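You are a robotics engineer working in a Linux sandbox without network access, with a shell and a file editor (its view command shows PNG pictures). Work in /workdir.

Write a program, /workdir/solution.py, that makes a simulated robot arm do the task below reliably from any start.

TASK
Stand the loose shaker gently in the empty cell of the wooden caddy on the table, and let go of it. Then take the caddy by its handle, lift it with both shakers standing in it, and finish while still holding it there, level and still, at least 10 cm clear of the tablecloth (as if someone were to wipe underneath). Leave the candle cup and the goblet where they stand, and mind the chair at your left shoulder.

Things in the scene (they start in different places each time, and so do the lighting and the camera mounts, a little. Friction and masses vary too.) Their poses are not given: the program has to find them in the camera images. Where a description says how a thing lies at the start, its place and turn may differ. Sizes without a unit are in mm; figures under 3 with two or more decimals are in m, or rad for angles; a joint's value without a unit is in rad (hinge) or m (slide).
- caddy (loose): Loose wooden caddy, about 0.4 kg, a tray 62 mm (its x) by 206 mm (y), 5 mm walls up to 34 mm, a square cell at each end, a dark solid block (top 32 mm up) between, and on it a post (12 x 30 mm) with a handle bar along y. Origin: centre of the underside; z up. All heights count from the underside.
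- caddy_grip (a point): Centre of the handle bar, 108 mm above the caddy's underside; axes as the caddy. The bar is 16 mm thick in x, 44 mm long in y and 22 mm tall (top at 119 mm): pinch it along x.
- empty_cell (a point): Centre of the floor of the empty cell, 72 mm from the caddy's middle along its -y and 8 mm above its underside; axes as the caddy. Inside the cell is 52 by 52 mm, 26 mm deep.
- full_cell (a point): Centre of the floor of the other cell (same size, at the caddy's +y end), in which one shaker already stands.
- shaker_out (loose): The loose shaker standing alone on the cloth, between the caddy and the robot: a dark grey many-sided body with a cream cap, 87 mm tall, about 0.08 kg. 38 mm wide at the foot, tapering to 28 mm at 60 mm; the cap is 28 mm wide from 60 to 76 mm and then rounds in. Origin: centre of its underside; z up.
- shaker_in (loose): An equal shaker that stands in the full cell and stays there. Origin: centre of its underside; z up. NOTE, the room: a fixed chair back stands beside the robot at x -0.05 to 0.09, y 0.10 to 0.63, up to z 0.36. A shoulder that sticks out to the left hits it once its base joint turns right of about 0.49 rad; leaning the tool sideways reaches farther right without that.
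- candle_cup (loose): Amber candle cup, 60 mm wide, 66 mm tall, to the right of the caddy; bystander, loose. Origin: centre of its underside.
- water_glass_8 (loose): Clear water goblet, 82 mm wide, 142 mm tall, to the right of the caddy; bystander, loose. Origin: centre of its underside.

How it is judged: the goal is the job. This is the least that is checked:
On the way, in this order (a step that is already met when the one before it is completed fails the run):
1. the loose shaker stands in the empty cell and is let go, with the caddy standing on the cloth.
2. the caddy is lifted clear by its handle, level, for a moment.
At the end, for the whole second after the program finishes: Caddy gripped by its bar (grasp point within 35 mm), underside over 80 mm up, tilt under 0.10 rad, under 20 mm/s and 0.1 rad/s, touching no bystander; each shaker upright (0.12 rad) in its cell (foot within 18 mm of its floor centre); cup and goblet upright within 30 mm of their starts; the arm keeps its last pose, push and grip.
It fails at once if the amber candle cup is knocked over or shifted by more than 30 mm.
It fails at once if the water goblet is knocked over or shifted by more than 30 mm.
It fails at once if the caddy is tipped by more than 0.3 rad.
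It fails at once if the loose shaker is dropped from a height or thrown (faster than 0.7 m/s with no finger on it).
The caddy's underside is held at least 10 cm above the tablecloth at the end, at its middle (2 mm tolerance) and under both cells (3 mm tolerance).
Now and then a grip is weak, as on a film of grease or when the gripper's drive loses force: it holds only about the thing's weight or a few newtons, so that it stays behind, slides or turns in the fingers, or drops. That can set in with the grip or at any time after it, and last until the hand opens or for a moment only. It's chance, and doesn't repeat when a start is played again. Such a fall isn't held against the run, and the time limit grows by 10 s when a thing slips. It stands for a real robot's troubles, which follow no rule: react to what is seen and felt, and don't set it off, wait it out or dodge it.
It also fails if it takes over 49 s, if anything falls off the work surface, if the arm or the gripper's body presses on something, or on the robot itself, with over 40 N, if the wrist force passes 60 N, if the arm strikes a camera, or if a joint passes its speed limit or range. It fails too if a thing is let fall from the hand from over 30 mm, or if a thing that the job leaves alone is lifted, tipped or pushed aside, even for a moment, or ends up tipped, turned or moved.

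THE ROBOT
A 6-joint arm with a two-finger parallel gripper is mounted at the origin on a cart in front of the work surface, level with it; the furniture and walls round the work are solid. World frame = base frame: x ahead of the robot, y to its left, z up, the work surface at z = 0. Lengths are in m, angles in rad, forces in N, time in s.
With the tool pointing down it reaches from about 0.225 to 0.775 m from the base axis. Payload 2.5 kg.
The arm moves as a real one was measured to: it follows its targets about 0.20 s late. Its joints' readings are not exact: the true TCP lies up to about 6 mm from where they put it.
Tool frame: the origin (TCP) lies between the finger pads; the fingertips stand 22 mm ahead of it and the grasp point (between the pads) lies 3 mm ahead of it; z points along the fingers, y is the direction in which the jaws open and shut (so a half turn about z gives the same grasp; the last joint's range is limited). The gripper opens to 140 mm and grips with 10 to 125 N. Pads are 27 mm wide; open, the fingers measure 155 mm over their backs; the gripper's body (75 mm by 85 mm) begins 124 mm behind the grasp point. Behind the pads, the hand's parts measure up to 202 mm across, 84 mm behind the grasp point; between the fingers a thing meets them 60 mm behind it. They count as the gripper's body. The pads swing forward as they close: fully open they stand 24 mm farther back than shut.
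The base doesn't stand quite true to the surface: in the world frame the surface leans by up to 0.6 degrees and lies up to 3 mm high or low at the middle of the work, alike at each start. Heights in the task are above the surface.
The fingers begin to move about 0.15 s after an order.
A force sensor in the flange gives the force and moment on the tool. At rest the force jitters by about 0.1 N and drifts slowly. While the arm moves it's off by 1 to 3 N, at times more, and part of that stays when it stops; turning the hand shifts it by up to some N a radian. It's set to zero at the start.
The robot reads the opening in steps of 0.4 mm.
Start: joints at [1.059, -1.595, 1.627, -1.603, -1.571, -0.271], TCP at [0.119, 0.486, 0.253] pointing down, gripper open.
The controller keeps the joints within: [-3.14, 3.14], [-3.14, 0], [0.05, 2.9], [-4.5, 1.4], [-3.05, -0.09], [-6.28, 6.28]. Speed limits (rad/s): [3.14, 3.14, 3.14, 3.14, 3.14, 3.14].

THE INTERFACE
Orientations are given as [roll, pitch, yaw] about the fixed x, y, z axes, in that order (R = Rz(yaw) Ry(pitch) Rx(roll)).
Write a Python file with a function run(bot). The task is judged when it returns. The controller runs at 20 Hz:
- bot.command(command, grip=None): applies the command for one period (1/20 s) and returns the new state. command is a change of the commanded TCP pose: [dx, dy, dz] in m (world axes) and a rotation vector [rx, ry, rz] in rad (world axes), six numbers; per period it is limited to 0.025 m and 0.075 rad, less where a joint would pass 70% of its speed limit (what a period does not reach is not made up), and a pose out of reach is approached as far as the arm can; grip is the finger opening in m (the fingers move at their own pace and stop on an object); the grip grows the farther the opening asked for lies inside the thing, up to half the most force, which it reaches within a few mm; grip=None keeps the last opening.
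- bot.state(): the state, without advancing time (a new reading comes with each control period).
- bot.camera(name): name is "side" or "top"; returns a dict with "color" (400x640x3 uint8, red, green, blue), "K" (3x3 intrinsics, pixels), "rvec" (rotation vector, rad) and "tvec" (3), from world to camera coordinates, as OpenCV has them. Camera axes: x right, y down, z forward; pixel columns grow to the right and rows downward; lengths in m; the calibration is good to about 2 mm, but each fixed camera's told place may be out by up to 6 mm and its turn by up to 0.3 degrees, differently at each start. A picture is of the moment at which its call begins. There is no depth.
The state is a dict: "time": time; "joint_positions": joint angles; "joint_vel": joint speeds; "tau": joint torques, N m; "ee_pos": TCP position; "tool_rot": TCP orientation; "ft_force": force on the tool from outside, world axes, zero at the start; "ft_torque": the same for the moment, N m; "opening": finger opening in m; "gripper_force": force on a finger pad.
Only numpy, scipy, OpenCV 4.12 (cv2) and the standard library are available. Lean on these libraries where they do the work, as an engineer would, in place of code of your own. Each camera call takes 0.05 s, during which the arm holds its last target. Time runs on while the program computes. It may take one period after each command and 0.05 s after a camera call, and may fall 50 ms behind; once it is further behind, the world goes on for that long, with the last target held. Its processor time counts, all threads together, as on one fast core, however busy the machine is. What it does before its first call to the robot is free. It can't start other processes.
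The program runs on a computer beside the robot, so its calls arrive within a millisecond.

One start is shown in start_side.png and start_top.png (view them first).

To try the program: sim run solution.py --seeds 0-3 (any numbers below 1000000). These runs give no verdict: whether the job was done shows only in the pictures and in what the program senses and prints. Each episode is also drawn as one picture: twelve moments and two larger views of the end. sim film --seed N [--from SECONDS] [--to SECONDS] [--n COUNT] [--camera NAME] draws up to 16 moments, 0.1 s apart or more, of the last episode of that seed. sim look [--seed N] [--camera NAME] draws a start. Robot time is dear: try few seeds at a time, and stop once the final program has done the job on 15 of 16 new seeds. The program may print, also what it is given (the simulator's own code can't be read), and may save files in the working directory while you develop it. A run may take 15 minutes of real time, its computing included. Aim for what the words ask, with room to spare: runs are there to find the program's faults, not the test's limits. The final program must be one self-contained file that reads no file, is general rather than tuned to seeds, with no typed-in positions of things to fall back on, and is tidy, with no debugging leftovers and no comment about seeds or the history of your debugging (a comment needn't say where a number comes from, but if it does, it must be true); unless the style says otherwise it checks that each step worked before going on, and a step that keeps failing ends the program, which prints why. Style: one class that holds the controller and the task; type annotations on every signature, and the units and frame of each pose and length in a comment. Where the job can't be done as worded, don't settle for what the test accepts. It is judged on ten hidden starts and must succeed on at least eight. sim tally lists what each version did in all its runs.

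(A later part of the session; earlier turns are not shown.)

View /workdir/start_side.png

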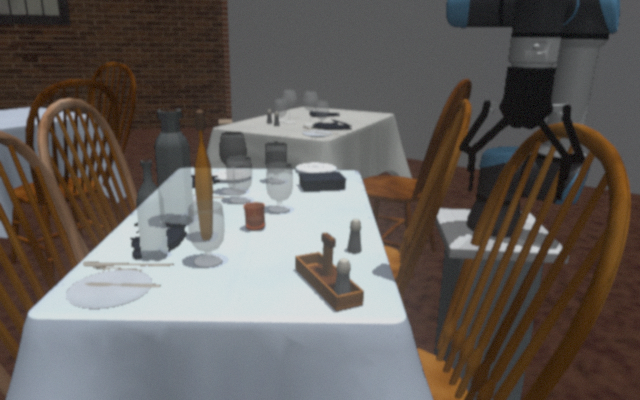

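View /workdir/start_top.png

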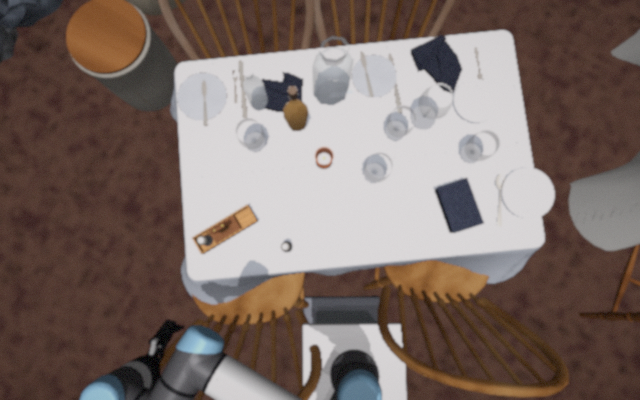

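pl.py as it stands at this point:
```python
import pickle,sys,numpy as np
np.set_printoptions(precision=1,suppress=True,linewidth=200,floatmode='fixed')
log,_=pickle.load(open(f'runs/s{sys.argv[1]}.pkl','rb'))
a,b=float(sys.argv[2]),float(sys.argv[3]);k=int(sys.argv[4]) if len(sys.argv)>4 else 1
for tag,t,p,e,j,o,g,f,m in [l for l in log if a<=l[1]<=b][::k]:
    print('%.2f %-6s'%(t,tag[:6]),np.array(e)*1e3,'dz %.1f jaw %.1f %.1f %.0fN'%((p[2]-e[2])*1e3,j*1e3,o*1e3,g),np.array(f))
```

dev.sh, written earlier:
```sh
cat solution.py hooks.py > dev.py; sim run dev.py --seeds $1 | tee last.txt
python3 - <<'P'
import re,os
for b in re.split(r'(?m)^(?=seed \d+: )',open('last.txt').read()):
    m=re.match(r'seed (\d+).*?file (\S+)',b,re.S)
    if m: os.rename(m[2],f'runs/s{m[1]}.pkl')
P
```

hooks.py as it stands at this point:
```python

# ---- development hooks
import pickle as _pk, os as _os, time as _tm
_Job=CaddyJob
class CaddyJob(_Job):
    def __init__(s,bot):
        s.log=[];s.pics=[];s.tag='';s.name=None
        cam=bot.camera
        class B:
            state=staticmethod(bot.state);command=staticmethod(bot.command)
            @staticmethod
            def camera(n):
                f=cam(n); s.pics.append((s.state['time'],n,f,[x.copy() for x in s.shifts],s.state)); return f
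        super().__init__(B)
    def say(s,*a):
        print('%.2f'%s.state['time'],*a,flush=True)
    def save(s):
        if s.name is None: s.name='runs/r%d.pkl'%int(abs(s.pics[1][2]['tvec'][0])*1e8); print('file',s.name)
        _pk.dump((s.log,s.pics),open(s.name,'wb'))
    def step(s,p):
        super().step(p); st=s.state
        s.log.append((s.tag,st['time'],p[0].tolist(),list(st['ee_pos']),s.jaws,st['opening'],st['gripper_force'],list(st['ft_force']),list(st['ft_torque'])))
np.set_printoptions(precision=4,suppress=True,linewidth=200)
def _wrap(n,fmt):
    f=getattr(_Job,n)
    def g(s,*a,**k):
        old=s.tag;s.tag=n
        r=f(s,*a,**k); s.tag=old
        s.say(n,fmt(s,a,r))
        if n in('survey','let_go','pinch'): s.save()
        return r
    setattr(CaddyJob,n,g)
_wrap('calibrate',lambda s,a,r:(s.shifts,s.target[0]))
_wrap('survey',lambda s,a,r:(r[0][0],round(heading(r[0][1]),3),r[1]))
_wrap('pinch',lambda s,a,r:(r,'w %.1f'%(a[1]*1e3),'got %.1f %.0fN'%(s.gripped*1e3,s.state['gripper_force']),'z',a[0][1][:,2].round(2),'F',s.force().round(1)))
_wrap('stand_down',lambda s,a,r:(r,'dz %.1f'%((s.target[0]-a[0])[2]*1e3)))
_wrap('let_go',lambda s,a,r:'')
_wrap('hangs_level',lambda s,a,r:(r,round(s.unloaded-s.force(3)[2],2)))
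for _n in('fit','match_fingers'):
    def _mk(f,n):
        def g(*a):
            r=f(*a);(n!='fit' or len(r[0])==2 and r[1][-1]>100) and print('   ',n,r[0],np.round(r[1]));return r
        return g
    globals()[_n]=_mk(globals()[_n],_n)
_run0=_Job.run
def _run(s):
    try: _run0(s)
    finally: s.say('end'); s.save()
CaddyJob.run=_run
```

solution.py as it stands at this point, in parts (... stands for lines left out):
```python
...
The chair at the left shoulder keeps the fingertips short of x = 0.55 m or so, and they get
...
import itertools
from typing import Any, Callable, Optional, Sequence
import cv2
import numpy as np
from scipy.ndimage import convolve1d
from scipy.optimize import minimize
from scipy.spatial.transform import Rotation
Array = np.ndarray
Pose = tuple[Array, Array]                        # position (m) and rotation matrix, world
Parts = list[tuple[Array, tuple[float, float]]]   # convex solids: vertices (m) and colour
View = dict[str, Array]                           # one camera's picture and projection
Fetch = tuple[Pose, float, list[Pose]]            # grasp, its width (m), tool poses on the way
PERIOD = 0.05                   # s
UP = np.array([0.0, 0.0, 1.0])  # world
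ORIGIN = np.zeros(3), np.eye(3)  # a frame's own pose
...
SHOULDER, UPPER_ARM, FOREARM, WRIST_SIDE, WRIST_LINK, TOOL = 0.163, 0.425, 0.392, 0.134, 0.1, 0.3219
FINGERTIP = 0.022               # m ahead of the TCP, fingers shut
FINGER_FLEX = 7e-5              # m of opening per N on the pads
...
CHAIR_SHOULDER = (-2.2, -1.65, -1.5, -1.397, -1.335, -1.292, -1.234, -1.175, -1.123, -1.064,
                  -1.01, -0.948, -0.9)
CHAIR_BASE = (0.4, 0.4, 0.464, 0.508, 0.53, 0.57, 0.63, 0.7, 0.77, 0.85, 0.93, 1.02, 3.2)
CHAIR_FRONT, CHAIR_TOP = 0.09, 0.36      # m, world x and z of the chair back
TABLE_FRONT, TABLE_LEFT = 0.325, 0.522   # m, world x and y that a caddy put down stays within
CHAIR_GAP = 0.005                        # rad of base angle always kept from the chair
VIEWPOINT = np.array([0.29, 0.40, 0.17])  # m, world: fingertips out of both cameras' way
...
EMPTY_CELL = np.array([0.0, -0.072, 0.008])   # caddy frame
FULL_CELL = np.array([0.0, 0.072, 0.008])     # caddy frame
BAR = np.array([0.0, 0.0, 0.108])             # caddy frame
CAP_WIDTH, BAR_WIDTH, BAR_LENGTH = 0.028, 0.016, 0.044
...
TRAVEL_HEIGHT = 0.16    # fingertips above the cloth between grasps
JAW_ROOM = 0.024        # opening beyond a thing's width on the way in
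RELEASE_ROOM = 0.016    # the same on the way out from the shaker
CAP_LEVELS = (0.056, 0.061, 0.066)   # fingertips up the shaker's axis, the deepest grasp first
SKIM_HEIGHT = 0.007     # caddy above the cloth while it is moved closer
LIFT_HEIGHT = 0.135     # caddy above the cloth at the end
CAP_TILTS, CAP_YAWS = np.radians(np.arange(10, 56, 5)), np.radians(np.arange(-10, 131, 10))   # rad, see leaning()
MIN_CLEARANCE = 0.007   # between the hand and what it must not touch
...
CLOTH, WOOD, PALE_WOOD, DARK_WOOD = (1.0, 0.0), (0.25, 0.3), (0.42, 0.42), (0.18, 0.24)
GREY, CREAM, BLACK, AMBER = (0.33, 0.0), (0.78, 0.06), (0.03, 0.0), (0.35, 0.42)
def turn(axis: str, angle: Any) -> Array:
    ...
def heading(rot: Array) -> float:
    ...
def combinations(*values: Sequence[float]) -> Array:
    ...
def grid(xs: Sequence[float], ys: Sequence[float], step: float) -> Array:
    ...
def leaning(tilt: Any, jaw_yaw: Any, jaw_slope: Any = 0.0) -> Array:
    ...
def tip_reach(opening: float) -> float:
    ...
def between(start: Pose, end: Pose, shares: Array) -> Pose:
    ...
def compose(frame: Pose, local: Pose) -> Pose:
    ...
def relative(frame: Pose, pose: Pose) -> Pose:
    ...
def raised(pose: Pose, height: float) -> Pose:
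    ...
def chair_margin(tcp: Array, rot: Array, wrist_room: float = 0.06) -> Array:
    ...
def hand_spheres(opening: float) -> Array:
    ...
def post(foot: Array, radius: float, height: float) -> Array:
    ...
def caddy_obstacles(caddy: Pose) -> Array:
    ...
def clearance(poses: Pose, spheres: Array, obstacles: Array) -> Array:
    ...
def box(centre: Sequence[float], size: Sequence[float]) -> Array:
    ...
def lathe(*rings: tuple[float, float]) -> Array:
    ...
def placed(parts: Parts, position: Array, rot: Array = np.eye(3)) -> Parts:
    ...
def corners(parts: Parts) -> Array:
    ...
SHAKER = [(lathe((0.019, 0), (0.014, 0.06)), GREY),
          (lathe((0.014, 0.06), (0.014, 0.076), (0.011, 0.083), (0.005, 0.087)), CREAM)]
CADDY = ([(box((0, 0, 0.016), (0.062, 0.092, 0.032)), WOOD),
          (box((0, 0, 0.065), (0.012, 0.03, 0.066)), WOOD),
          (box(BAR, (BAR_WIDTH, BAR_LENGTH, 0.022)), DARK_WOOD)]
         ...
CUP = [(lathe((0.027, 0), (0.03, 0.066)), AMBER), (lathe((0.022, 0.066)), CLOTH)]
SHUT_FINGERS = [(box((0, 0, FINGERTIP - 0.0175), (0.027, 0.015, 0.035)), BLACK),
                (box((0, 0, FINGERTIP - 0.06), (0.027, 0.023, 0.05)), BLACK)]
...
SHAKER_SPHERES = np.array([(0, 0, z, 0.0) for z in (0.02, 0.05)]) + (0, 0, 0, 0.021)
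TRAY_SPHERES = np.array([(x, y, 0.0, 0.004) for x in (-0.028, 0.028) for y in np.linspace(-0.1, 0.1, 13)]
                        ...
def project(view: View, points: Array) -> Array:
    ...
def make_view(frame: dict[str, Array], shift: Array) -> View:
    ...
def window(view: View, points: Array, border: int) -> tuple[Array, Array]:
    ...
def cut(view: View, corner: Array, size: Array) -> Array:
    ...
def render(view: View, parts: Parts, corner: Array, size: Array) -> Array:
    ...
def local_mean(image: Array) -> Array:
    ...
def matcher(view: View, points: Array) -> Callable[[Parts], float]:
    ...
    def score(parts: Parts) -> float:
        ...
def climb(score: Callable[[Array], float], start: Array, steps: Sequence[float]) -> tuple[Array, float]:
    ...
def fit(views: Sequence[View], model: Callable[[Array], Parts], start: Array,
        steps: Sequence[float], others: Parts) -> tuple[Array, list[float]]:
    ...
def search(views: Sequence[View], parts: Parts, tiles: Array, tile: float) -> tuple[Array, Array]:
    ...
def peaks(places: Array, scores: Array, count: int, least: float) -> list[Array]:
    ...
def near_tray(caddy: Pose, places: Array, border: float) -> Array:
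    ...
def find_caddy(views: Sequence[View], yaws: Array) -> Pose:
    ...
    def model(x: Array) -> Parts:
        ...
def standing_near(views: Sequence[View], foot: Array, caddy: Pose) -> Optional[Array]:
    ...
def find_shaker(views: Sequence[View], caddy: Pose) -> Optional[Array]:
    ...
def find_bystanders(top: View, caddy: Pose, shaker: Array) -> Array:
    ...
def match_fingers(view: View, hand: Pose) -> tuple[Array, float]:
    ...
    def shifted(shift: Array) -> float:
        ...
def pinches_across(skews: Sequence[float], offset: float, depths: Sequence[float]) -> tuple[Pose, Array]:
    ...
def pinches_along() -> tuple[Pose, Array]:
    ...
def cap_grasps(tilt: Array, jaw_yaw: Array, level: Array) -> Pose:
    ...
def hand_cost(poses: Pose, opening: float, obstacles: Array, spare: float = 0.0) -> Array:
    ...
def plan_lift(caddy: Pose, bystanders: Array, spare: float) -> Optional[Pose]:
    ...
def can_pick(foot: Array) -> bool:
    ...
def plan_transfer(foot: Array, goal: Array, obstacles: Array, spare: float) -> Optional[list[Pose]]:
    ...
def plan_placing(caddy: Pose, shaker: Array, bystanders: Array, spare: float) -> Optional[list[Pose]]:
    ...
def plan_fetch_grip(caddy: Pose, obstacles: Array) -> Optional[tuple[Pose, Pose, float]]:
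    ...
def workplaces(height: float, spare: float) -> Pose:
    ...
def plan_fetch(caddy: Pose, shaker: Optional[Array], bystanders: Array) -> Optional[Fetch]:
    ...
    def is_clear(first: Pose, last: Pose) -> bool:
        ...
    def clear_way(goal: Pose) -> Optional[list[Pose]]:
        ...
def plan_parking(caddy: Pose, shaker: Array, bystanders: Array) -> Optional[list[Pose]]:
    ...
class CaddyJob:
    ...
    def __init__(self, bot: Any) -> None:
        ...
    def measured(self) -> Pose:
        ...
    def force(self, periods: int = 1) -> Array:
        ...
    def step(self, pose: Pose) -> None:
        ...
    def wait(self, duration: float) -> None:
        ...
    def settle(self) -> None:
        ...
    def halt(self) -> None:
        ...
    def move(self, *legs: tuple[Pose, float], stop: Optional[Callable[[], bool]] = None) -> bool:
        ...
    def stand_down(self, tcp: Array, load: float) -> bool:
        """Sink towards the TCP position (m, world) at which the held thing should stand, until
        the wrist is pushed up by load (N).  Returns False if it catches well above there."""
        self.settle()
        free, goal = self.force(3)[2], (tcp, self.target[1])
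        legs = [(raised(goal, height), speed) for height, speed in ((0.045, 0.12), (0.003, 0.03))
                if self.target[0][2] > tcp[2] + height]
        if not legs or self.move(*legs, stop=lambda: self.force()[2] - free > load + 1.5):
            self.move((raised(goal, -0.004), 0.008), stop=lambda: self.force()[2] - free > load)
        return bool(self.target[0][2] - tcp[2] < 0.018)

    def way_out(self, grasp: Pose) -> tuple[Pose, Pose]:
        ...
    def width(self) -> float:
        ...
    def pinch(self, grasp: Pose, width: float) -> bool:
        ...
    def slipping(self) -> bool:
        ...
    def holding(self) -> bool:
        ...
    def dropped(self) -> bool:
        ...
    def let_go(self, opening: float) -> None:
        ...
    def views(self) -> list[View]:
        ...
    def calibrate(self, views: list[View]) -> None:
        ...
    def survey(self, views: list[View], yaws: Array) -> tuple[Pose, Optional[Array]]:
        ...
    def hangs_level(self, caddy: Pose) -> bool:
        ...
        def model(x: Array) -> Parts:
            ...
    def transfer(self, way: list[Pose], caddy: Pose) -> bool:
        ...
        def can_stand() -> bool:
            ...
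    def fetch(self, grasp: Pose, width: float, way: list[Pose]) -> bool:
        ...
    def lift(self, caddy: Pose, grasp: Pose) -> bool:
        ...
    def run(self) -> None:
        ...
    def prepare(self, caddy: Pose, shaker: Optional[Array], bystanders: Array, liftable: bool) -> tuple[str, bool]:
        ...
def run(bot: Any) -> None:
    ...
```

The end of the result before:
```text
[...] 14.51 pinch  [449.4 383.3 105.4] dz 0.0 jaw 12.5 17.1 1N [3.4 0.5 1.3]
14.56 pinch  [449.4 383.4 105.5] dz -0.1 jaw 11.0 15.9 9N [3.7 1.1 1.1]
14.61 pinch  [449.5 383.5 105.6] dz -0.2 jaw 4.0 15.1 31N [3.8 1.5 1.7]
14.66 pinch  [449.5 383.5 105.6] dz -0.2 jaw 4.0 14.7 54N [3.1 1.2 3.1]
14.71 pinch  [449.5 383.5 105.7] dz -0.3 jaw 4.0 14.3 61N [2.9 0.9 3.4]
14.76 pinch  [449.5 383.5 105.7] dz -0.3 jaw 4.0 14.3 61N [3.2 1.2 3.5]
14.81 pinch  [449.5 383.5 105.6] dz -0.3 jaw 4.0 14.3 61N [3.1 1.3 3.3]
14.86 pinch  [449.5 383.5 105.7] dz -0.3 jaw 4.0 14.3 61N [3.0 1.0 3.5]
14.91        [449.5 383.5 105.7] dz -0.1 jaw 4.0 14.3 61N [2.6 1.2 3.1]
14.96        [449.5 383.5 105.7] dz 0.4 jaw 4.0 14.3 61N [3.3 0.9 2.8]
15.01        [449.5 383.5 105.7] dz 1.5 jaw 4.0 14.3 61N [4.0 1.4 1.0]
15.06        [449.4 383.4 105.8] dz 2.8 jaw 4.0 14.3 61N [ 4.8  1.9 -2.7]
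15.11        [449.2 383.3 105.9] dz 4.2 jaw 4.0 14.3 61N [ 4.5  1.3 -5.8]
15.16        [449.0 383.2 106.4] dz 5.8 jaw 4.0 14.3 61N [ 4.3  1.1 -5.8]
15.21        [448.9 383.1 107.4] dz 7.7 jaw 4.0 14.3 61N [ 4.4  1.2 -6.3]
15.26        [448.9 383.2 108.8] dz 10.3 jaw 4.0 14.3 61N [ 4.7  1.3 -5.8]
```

```bash
cd /workdir; sed -i 's/((0.045, 0.12), (0.003, 0.03))/((0.045, 0.12), (0.006, 0.035))/' solution.py; sed -i "s/(n!='fit' or len(r\[0\])==2 and r\[1\]\[-1\]>100)/(n=='fit' and len(r[0])==2 and r[1][-1]>100)/" hooks.py; sed -i "/_wrap('let_go'/d" hooks.py; bash dev.sh 0,1,11,141,163,151
```

```text
seed 0: ran (38.85 s, 0.75 s of it while the program computed)
  peaks (forces smoothed over 0.04 s; joint_speed as a share of its limit): {'wrist_N': 5.27, 'joint_speed': 0.45}
  printed:
    2.20 calibrate ([array([1.3561, 5.2546]), array([-0.8363, -0.5033])], array([0.4281, 0.376 , 0.1775]))
        fit [0.4514 0.3454] [795. 317.]
    2.20 survey (array([0.5285, 0.4059, 0.0018]), 0.129, array([0.4514, 0.3454, 0.0018]))
    file runs/r13137572.pkl
    5.28 pinch (True, 'w 28.0', 'got 27.5 63N', 'z', array([ 0.66, -0.24, -0.71]), 'F', array([-5. , -3.6, -2. ]))
    9.43 stand_down (True, 'dz 1.4')
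        fit [0.5375 0.3361] [225. 319.]
    11.93 survey (array([0.5282, 0.4064, 0.0021]), 0.129, None)
    15.18 pinch (True, 'w 44.0', 'got 46.1 61N', 'z', array([ 0.64,  0.08, -0.77]), 'F', array([-7. , -5.1,  0.7]))
    19.48 stand_down (True, 'dz 0.9')
        fit [0.3637 0.3423] [560. 325.]
    21.58 survey (array([0.4014, 0.4028, 0.0022]), -0.524, None)
    25.95 pinch (True, 'w 16.0', 'got 17.4 33N', 'z', array([ 0.01,  0.02, -1.  ]), 'F', array([0.8, 0.5, 0.1]))
    27.40 stand_down (True, 'dz -4.0')
    lifting the caddy failed; looking again.
        fit [0.367 0.34 ] [558. 319.]
    30.85 survey (array([0.4036, 0.4008, 0.0021]), -0.515, None)
    35.20 pinch (True, 'w 16.0', 'got 18.6 61N', 'z', array([ 0.01,  0.02, -1.  ]), 'F', array([-0.6, -0.5,  2.9]))
        fit [0.0007 0.0123] [2771.]
    37.30 hangs_level (np.True_, np.float64(4.89))
    Done: the caddy is held up with both shakers in it.
    37.55 end
seed 1: ran (28.33 s, 0.73 s of it while the program computed)
  peaks (forces smoothed over 0.04 s; joint_speed as a share of its limit): {'wrist_N': 6.71, 'joint_speed': 0.45}
  printed:
    2.20 calibrate ([array([1.3147, 1.3984]), array([-2.8255,  2.6198])], array([0.4081, 0.346 , 0.1775]))
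        fit [0.4607 0.2332] [678. 307.]
    2.20 survey (array([0.5197, 0.384 , 0.0029]), 0.771, array([0.4607, 0.2332, 0.0029]))
    file runs/r12510307.pkl
    5.31 pinch (True, 'w 16.0', 'got 18.2 61N', 'z', array([ 0.5 , -0.39, -0.78]), 'F', array([0.3, 5.8, 2.7]))
    9.21 stand_down (True, 'dz -0.4')
        fit [0.4604 0.2319] [361. 300.]
    11.46 survey (array([0.4298, 0.3885, 0.0022]), 0.914, array([0.4604, 0.2319, 0.0022]))
    14.93 pinch (True, 'w 28.0', 'got 27.8 62N', 'z', array([ 0.38, -0.32, -0.87]), 'F', array([-1. ,  4.8,  4.3]))
    19.08 stand_down (True, 'dz 2.7')
        fit [0.4874 0.3435] [562. 279.]
    21.53 survey (array([0.4294, 0.3884, 0.0027]), 0.901, None)
    24.68 pinch (True, 'w 16.0', 'got 18.6 61N', 'z', array([ 0.1 , -0.08, -0.99]), 'F', array([-0.3,  3.2,  4. ]))
        fit [-0.0009  0.0104] [3139.]
    26.78 hangs_level (np.True_, np.float64(6.07))
    Done: the caddy is held up with both shakers in it.
    27.03 end
seed 11: ran (3.92 s, 0.32 s of it while the program computed)
  peaks (forces smoothed over 0.04 s; joint_speed as a share of its limit): {'wrist_N': 0.86, 'joint_speed': 0.42}
  printed:
    2.20 calibrate ([array([-3.169, -0.008]), array([-0.1419,  4.1764])], array([0.3881, 0.386 , 0.1775]))
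        fit [0.5213 0.2115] [237. 284.]
    2.20 survey (array([0.4807, 0.4029, 0.0025]), -0.149, array([0.5213, 0.2115, 0.0025]))
    file runs/r11713295.pkl
    2.20 end
    Stopped: the chair keeps the arm from reaching the loose shaker.
seed 141: ran (30.83 s, 0.68 s of it while the program computed)
  peaks (forces smoothed over 0.04 s; joint_speed as a share of its limit): {'wrist_N': 6.2, 'joint_speed': 0.48}
  printed:
    2.20 calibrate ([array([3.1134, 1.3298]), array([1.0769, 2.3977])], array([0.3881, 0.356 , 0.1775]))
        fit [0.4558 0.2105] [593. 295.]
    2.20 survey (array([0.5543, 0.2875, 0.0046]), 0.174, array([0.4558, 0.2105, 0.0046]))
    file runs/r9136026.pkl
    5.63 pinch (True, 'w 49.2', 'got 48.1 61N', 'z', array([ 0.64, -0.26, -0.72]), 'F', array([-0.5, -1.7,  4.6]))
    10.83 stand_down (True, 'dz -0.2')
        fit [0.4558 0.2099] [587. 294.]
    13.08 survey (array([0.4002, 0.36  , 0.0029]), -0.125, array([0.4558, 0.2099, 0.0029]))
    16.55 pinch (True, 'w 28.0', 'got 27.8 62N', 'z', array([ 0.38, -0.32, -0.87]), 'F', array([-1.6, -1.2,  2.8]))
    20.85 stand_down (True, 'dz 0.5')
        fit [0.3931 0.289 ] [240. 345.]
    23.15 survey (array([0.3999, 0.3593, 0.0026]), -0.124, None)
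    27.18 pinch (True, 'w 16.0', 'got 18.6 61N', 'z', array([-0.02, -0.19, -0.98]), 'F', array([-1. ,  0.2,  2.9]))
        fit [0.0004 0.0045] [1977.]
    29.28 hangs_level (np.True_, np.float64(5.14))
    Done: the caddy is held up with both shakers in it.
    29.53 end
seed 163: ran (28.52 s, 0.57 s of it while the program computed)
  peaks (forces smoothed over 0.04 s; joint_speed as a share of its limit): {'wrist_N': 6.52, 'joint_speed': 0.42}
  printed:
    2.15 calibrate ([array([-0.6702,  3.0632]), array([-0.8585, -0.2734])], array([0.3781, 0.376 , 0.1775]))
        fit [0.3938 0.2903] [640. 314.]
    2.15 survey (array([0.5657, 0.3535, 0.0042]), 0.911, array([0.3938, 0.2903, 0.0042]))
    file runs/r14064650.pkl
    5.27 pinch (True, 'w 16.0', 'got 16.7 62N', 'z', array([ 0.59, -0.34, -0.73]), 'F', array([-1.6,  0.4,  1. ]))
    9.92 stand_down (True, 'dz -0.9')
        fit [0.3933 0.2894] [407. 313.]
    12.02 survey (array([0.4298, 0.3721, 0.0025]), 1.043, array([0.3933, 0.2894, 0.0025]))
    15.22 pinch (True, 'w 28.0', 'got 27.8 62N', 'z', array([ 0.37, -0.21, -0.91]), 'F', array([-3.1, -0.5,  4. ]))
    19.38 stand_down (True, 'dz 2.6')
        fit [0.4937 0.3351] [559. 297.]
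    21.82 survey (array([0.4297, 0.3723, 0.0028]), 1.041, None)
    24.87 pinch (True, 'w 16.0', 'got 18.6 61N', 'z', array([ 0.16, -0.1 , -0.98]), 'F', array([-3.4,  0.2,  4.7]))
        fit [ 0.0006 -0.0136] [3125.]
    26.97 hangs_level (np.True_, np.float64(5.88))
    Done: the caddy is held up with both shakers in it.
    27.22 end
seed 151: ran (43.22 s, 1.37 s of it while the program computed)
  peaks (forces smoothed over 0.04 s; joint_speed as a share of its limit): {'wrist_N': 6.9, 'joint_speed': 0.48}
  printed:
    2.20 calibrate ([array([0.5514, 0.863 ]), array([-1.5677,  2.2057])], array([0.4281, 0.346 , 0.1775]))
        fit [0.464  0.3171] [615. 264.]
    2.20 survey (array([0.5469, 0.3757, 0.0036]), 0.449, array([0.464 , 0.3171, 0.0036]))
    file runs/r12961749.pkl
    5.99 pinch (True, 'w 49.2', 'got 50.9 56N', 'z', array([ 0.6 , -0.16, -0.79]), 'F', array([-0.1, -2.7,  5. ]))
    moving the caddy closer failed; looking again.
        fit [0.4642 0.3177] [657. 263.]
    9.39 survey (array([0.5484, 0.3716, 0.0039]), 0.465, array([0.4642, 0.3177, 0.0039]))
    13.00 pinch (True, 'w 49.2', 'got 50.9 56N', 'z', array([ 0.65, -0.11, -0.76]), 'F', array([ 0. , -3.2,  5.1]))
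    moving the caddy closer failed; looking again.
        fit [0.463  0.3168] [303. 246.]
    17.95 survey (array([0.4871, 0.4019, 0.004 ]), 0.799, array([0.463 , 0.3168, 0.004 ]))
    21.22 pinch (True, 'w 16.0', 'got 18.2 61N', 'z', array([ 0.33, -0.32, -0.89]), 'F', array([ 0.2, -0.7,  2.9]))
    24.47 stand_down (True, 'dz 2.2')
        fit [0.4634 0.3163] [201. 248.]
    26.67 survey (array([0.4288, 0.4345, 0.0037]), 1.06, array([0.4634, 0.3163, 0.0037]))
    29.99 pinch (True, 'w 28.0', 'got 27.8 62N', 'z', array([ 0.32, -0.12, -0.94]), 'F', array([-0.2, -1.1,  4.2]))
    33.99 stand_down (True, 'dz 2.1')
        fit [0.4918 0.398 ] [515. 223.]
    36.44 survey (array([0.4287, 0.4343, 0.0036]), 1.061, None)
    39.57 pinch (True, 'w 16.0', 'got 18.6 61N', 'z', array([ 0.11, -0.06, -0.99]), 'F', array([-0.5, -1.5,  2.8]))
        fit [-0.0009  0.0059] [3846.]
    41.67 hangs_level (np.True_, np.float64(4.13))
    Done: the caddy is held up with both shakers in it.
    41.92 end
seed 0 drawn, picture: /workdir/pics/film_39_0.png
seed 1 drawn, picture: /workdir/pics/film_39_1.png
seed 11 drawn, picture: /workdir/pics/film_39_11.png
seed 141 drawn, picture: /workdir/pics/film_39_141.png
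seed 151 drawn, picture: /workdir/pics/film_39_151.png
seed 163 drawn, picture: /workdir/pics/film_39_163.png
6 run
```

```bash
cd /workdir; python3 pl.py 151 5.7 7.2;echo; python3 pl.py 151 13.2 15.8 2; echo; python3 pl.py 0 25.7 28.4 2
```

```text
5.74 pinch  [545.5 376.2 113.7] dz -0.1 jaw 37.2 49.8 23N [ 1.0 -2.2  1.8]
5.79 pinch  [545.5 376.2 113.9] dz -0.3 jaw 37.2 48.6 36N [ 0.8 -2.3  3.0]
5.84 pinch  [545.6 376.2 114.0] dz -0.4 jaw 37.2 47.8 48N [ 0.0 -2.7  4.1]
5.89 pinch  [545.6 376.2 114.1] dz -0.5 jaw 37.2 47.0 56N [-0.4 -2.7  5.5]
5.94 pinch  [545.6 376.2 114.1] dz -0.5 jaw 37.2 47.0 56N [-0.2 -2.8  5.4]
5.99 pinch  [545.6 376.2 114.1] dz -0.5 jaw 37.2 47.0 56N [-0.1 -2.7  5.0]
6.04        [545.6 376.2 114.1] dz -0.4 jaw 37.2 47.0 56N [-0.1 -2.4  5.1]
6.09        [545.6 376.2 114.1] dz 0.1 jaw 37.2 47.0 56N [-0.0 -2.3  5.1]
6.14        [545.6 376.2 114.1] dz 1.0 jaw 37.2 47.0 56N [-0.2 -2.1  4.6]
6.19        [545.5 376.2 114.3] dz 2.1 jaw 37.2 47.0 56N [ 0.6 -1.5  3.2]
6.24        [545.4 376.3 114.5] dz 3.3 jaw 37.2 47.0 55N [ 0.3 -0.8  1.1]
6.29        [545.3 376.3 114.9] dz 4.1 jaw 37.2 47.0 54N [ 0.7 -0.7 -1.3]
6.34        [545.4 376.4 115.9] dz 4.1 jaw 37.2 46.6 55N [ 1.1 -0.6  1.0]
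6.39        [545.3 376.3 116.8] dz 3.6 jaw 37.2 46.2 54N [ 0.7 -1.3 -1.2]
6.44        [545.4 376.4 117.9] dz 2.7 jaw 37.2 45.8 55N [ 1.1 -0.9  1.1]
6.49        [545.3 376.4 118.7] dz 1.9 jaw 37.2 45.4 55N [ 0.6 -1.0 -1.2]
6.54        [545.3 376.3 119.1] dz 1.5 jaw 37.2 45.4 54N [ 1.0 -1.7 -2.7]
6.59        [545.3 376.3 119.5] dz 1.1 jaw 37.2 45.4 57N [ 0.8 -1.1  0.3]
6.64        [545.3 376.3 119.9] dz 0.7 jaw 37.2 45.4 57N [ 1.1 -1.0 -1.0]
6.69        [545.3 376.3 120.0] dz 0.6 jaw 37.2 45.0 57N [ 1.4 -1.0 -0.9]
6.74        [545.2 376.3 120.1] dz -0.1 jaw 37.2 45.0 57N [ 1.8 -1.5 -1.7]
6.79        [545.2 376.3 120.1] dz -0.1 jaw 45.0 45.0 57N [ 1.5 -1.3 -1.4]
6.84        [545.2 376.3 120.1] dz -0.0 jaw 47.0 45.0 57N [ 1.3 -1.8 -0.9]
6.89        [545.2 376.2 120.0] dz 0.0 jaw 49.0 45.0 57N [ 1.2 -1.8 -0.7]
6.94        [545.2 376.2 120.0] dz 0.1 jaw 52.0 45.4 53N [ 1.6 -1.5 -0.5]
6.99        [545.2 376.2 119.8] dz 0.2 jaw 73.2 47.4 27N [ 1.6 -1.4 -0.7]
7.04        [545.2 376.3 119.8] dz 0.2 jaw 73.2 49.0 8N [ 1.6 -1.1 -1.4]
7.09        [545.3 376.1 119.9] dz 0.1 jaw 73.2 51.7 0N [ 1.4 -3.1  1.4]
7.14        [545.3 376.2 120.0] dz 0.0 jaw 73.2 62.1 0N [ 0.8 -2.3  0.5]
7.19        [545.3 376.2 120.0] dz -0.0 jaw 73.2 72.4 0N [ 0.9 -2.0  1.0]

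13.20        [546.8 371.9 114.5] dz 2.2 jaw 37.2 47.0 56N [-0.0 -2.3  3.7]
13.30        [546.6 372.0 115.2] dz 4.1 jaw 37.2 46.6 54N [ 0.9 -0.8 -0.9]
13.40        [546.7 372.1 117.1] dz 3.6 jaw 37.2 45.8 55N [ 1.2 -0.8 -0.5]
13.50        [546.7 372.1 119.0] dz 1.9 jaw 37.2 45.4 55N [ 1.1 -0.6 -0.8]
13.60        [546.5 371.9 119.6] dz 1.2 jaw 37.2 45.4 55N [ 0.8 -1.6 -3.1]
13.70        [546.5 371.8 119.9] dz 0.9 jaw 37.2 45.4 55N [ 0.7 -1.8 -3.2]
13.80        [546.2 372.0 120.0] dz 0.8 jaw 37.2 45.4 55N [ 1.4 -1.7 -3.3]
13.90        [544.8 372.7 120.0] dz 0.8 jaw 37.2 45.4 55N [ 1.6 -1.4 -3.7]
14.00        [541.4 374.5 120.1] dz 0.7 jaw 37.2 45.4 55N [ 2.1 -1.3 -3.8]
14.10        [536.5 377.1 120.1] dz 0.7 jaw 37.2 45.4 55N [ 1.9 -1.6 -3.1]
14.20        [530.9 380.1 120.1] dz 0.7 jaw 37.2 45.4 55N [ 1.9 -1.5 -2.6]
14.30        [525.0 383.2 120.1] dz 0.7 jaw 37.2 45.4 55N [ 1.3 -1.1 -4.1]
14.40        [519.0 386.3 120.1] dz 0.7 jaw 37.2 45.4 55N [ 1.8 -1.9 -3.9]
14.50        [512.9 389.5 120.1] dz 0.7 jaw 37.2 45.4 55N [ 1.6 -2.3 -3.3]
14.60        [506.9 392.7 120.1] dz 0.7 jaw 37.2 45.4 55N [ 1.5 -1.9 -3.0]
14.70        [500.8 395.9 120.1] dz 0.7 jaw 37.2 45.4 55N [ 1.8 -1.7 -2.8]
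14.80        [494.8 399.1 120.1] dz 0.7 jaw 37.2 45.4 55N [ 2.2 -1.9 -4.0]
14.90        [488.7 402.3 120.1] dz 0.7 jaw 37.2 45.4 55N [ 2.2 -1.8 -2.9]
15.00        [483.1 405.6 120.9] dz -0.1 jaw 37.2 44.6 62N [ 2.4 -2.7  1.3]
15.10        [477.7 408.3 120.8] dz 0.1 jaw 37.2 44.6 62N [ 1.0 -2.7 -0.1]
15.20        [478.5 407.9 120.7] dz 0.2 jaw 46.6 44.6 63N [ 0.3 -1.1  0.5]
15.30        [480.8 406.8 120.7] dz 0.2 jaw 51.6 45.0 56N [-0.1 -0.2  0.2]
15.40        [482.0 406.1 120.5] dz 0.4 jaw 73.2 48.6 4N [ 0.6 -1.0 -1.9]
15.50        [482.7 405.8 120.9] dz 0.0 jaw 73.2 61.7 0N [ 1.3 -0.7  1.4]
15.60        [482.9 405.7 120.9] dz 0.4 jaw 73.2 73.2 0N [ 1.3 -0.6  1.0]
15.70        [482.7 405.6 121.1] dz 4.0 jaw 73.2 73.2 0N [ 1.8 -0.8  0.9]
15.80        [481.3 405.3 122.8] dz 9.5 jaw 73.2 73.2 0N [ 2.2 -0.6  0.4]

25.70 pinch  [401.4 402.9 104.2] dz -0.1 jaw 4.0 15.1 31N [-0.2 -0.6  1.6]
25.80 pinch  [401.4 402.9 104.3] dz -0.1 jaw 4.0 14.3 61N [-1.1 -0.8  3.1]
25.90 pinch  [401.4 403.0 104.3] dz -0.1 jaw 4.0 14.3 61N [-0.6  0.0  2.6]
26.00        [401.4 402.9 104.2] dz 0.2 jaw 4.0 15.1 26N [0.5 0.2 0.8]
26.10        [401.4 402.9 104.2] dz 1.7 jaw 4.0 15.5 25N [ 0.9  0.4 -0.8]
26.20        [401.3 402.8 104.8] dz 4.1 jaw 4.0 15.1 25N [ 0.3 -0.6 -2.2]
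26.30 stand_ [401.3 402.8 106.2] dz -1.4 jaw 4.0 15.1 24N [ 0.4 -0.1 -2.2]
26.40 stand_ [401.3 403.0 105.9] dz -1.1 jaw 4.0 15.1 24N [-0.7 -0.1  2.1]
26.50 stand_ [401.3 403.0 105.4] dz -0.6 jaw 4.0 15.1 25N [-0.7  0.1  2.5]
26.60 stand_ [401.3 403.0 105.2] dz -0.4 jaw 4.0 15.1 25N [-0.7 -0.2  2.2]
26.70 stand_ [401.3 403.0 105.1] dz -0.4 jaw 4.0 15.1 25N [-0.5  0.1  2.1]
26.80 stand_ [401.3 403.0 105.0] dz -0.9 jaw 4.0 15.5 25N [-0.6 -0.5  2.1]
26.90 stand_ [401.3 403.0 104.6] dz -1.4 jaw 4.0 15.5 25N [-0.9 -0.6  2.3]
27.00 stand_ [401.3 403.0 104.1] dz -1.6 jaw 4.0 15.5 26N [-0.9  0.3  2.6]
27.10 stand_ [401.3 403.0 103.4] dz -1.7 jaw 4.0 15.5 26N [0.0 0.3 2.2]
27.20 stand_ [401.4 403.0 102.6] dz -1.7 jaw 4.0 15.5 27N [-0.6  0.2  2.6]
27.30 stand_ [401.4 403.0 101.9] dz -1.6 jaw 4.0 15.5 26N [0.3 0.4 1.8]
27.40 stand_ [401.4 403.0 101.2] dz -1.1 jaw 4.0 15.5 25N [0.4 0.4 2.3]
27.50        [401.4 403.0 100.7] dz -0.6 jaw 17.5 15.5 25N [0.2 0.8 2.5]
27.60        [401.5 403.0 100.5] dz -0.4 jaw 22.5 15.5 19N [-0.0  0.8  2.9]
27.70        [401.5 402.9 100.2] dz -0.1 jaw 40.0 19.5 0N [ 1.1 -0.3 -0.2]
27.80        [401.5 402.8 100.2] dz -0.0 jaw 40.0 32.6 0N [ 1.0 -0.1 -0.0]
27.90        [401.5 402.9 100.2] dz 0.5 jaw 40.0 39.8 0N [ 0.7 -0.2 -0.0]
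28.00        [401.4 402.8 100.4] dz 5.3 jaw 40.0 39.8 0N [ 0.8 -0.1 -0.3]
28.10        [401.4 402.7 102.7] dz 12.4 jaw 40.0 39.8 0N [ 1.5 -0.2 -0.3]
28.20        [401.3 402.7 108.4] dz 16.7 jaw 40.0 39.8 0N [ 0.6 -0.2 -1.5]
28.30        [401.4 402.6 116.6] dz 18.5 jaw 40.0 39.8 0N [ 1.0  0.6 -0.3]
28.40        [401.4 402.5 125.9] dz 21.3 jaw 40.0 39.8 0N [ 1.0 -0.0  0.2]
```

```bash
cd /workdir; sim film --seed 151 --from 13.0 --to 15.8 --n 8 --camera side; ls -t pics | head -1; python3 -c "
import cv2,glob,os
f=max(glob.glob('pics/*'),key=os.path.getmtime);im=cv2.imread(f);print(im.shape);cv2.imwrite('z.png',im)"
```

View /workdir/z.png

```text
picture: /workdir/pics/part_0_151.png
part_0_151.png
(900, 1200, 3)
```

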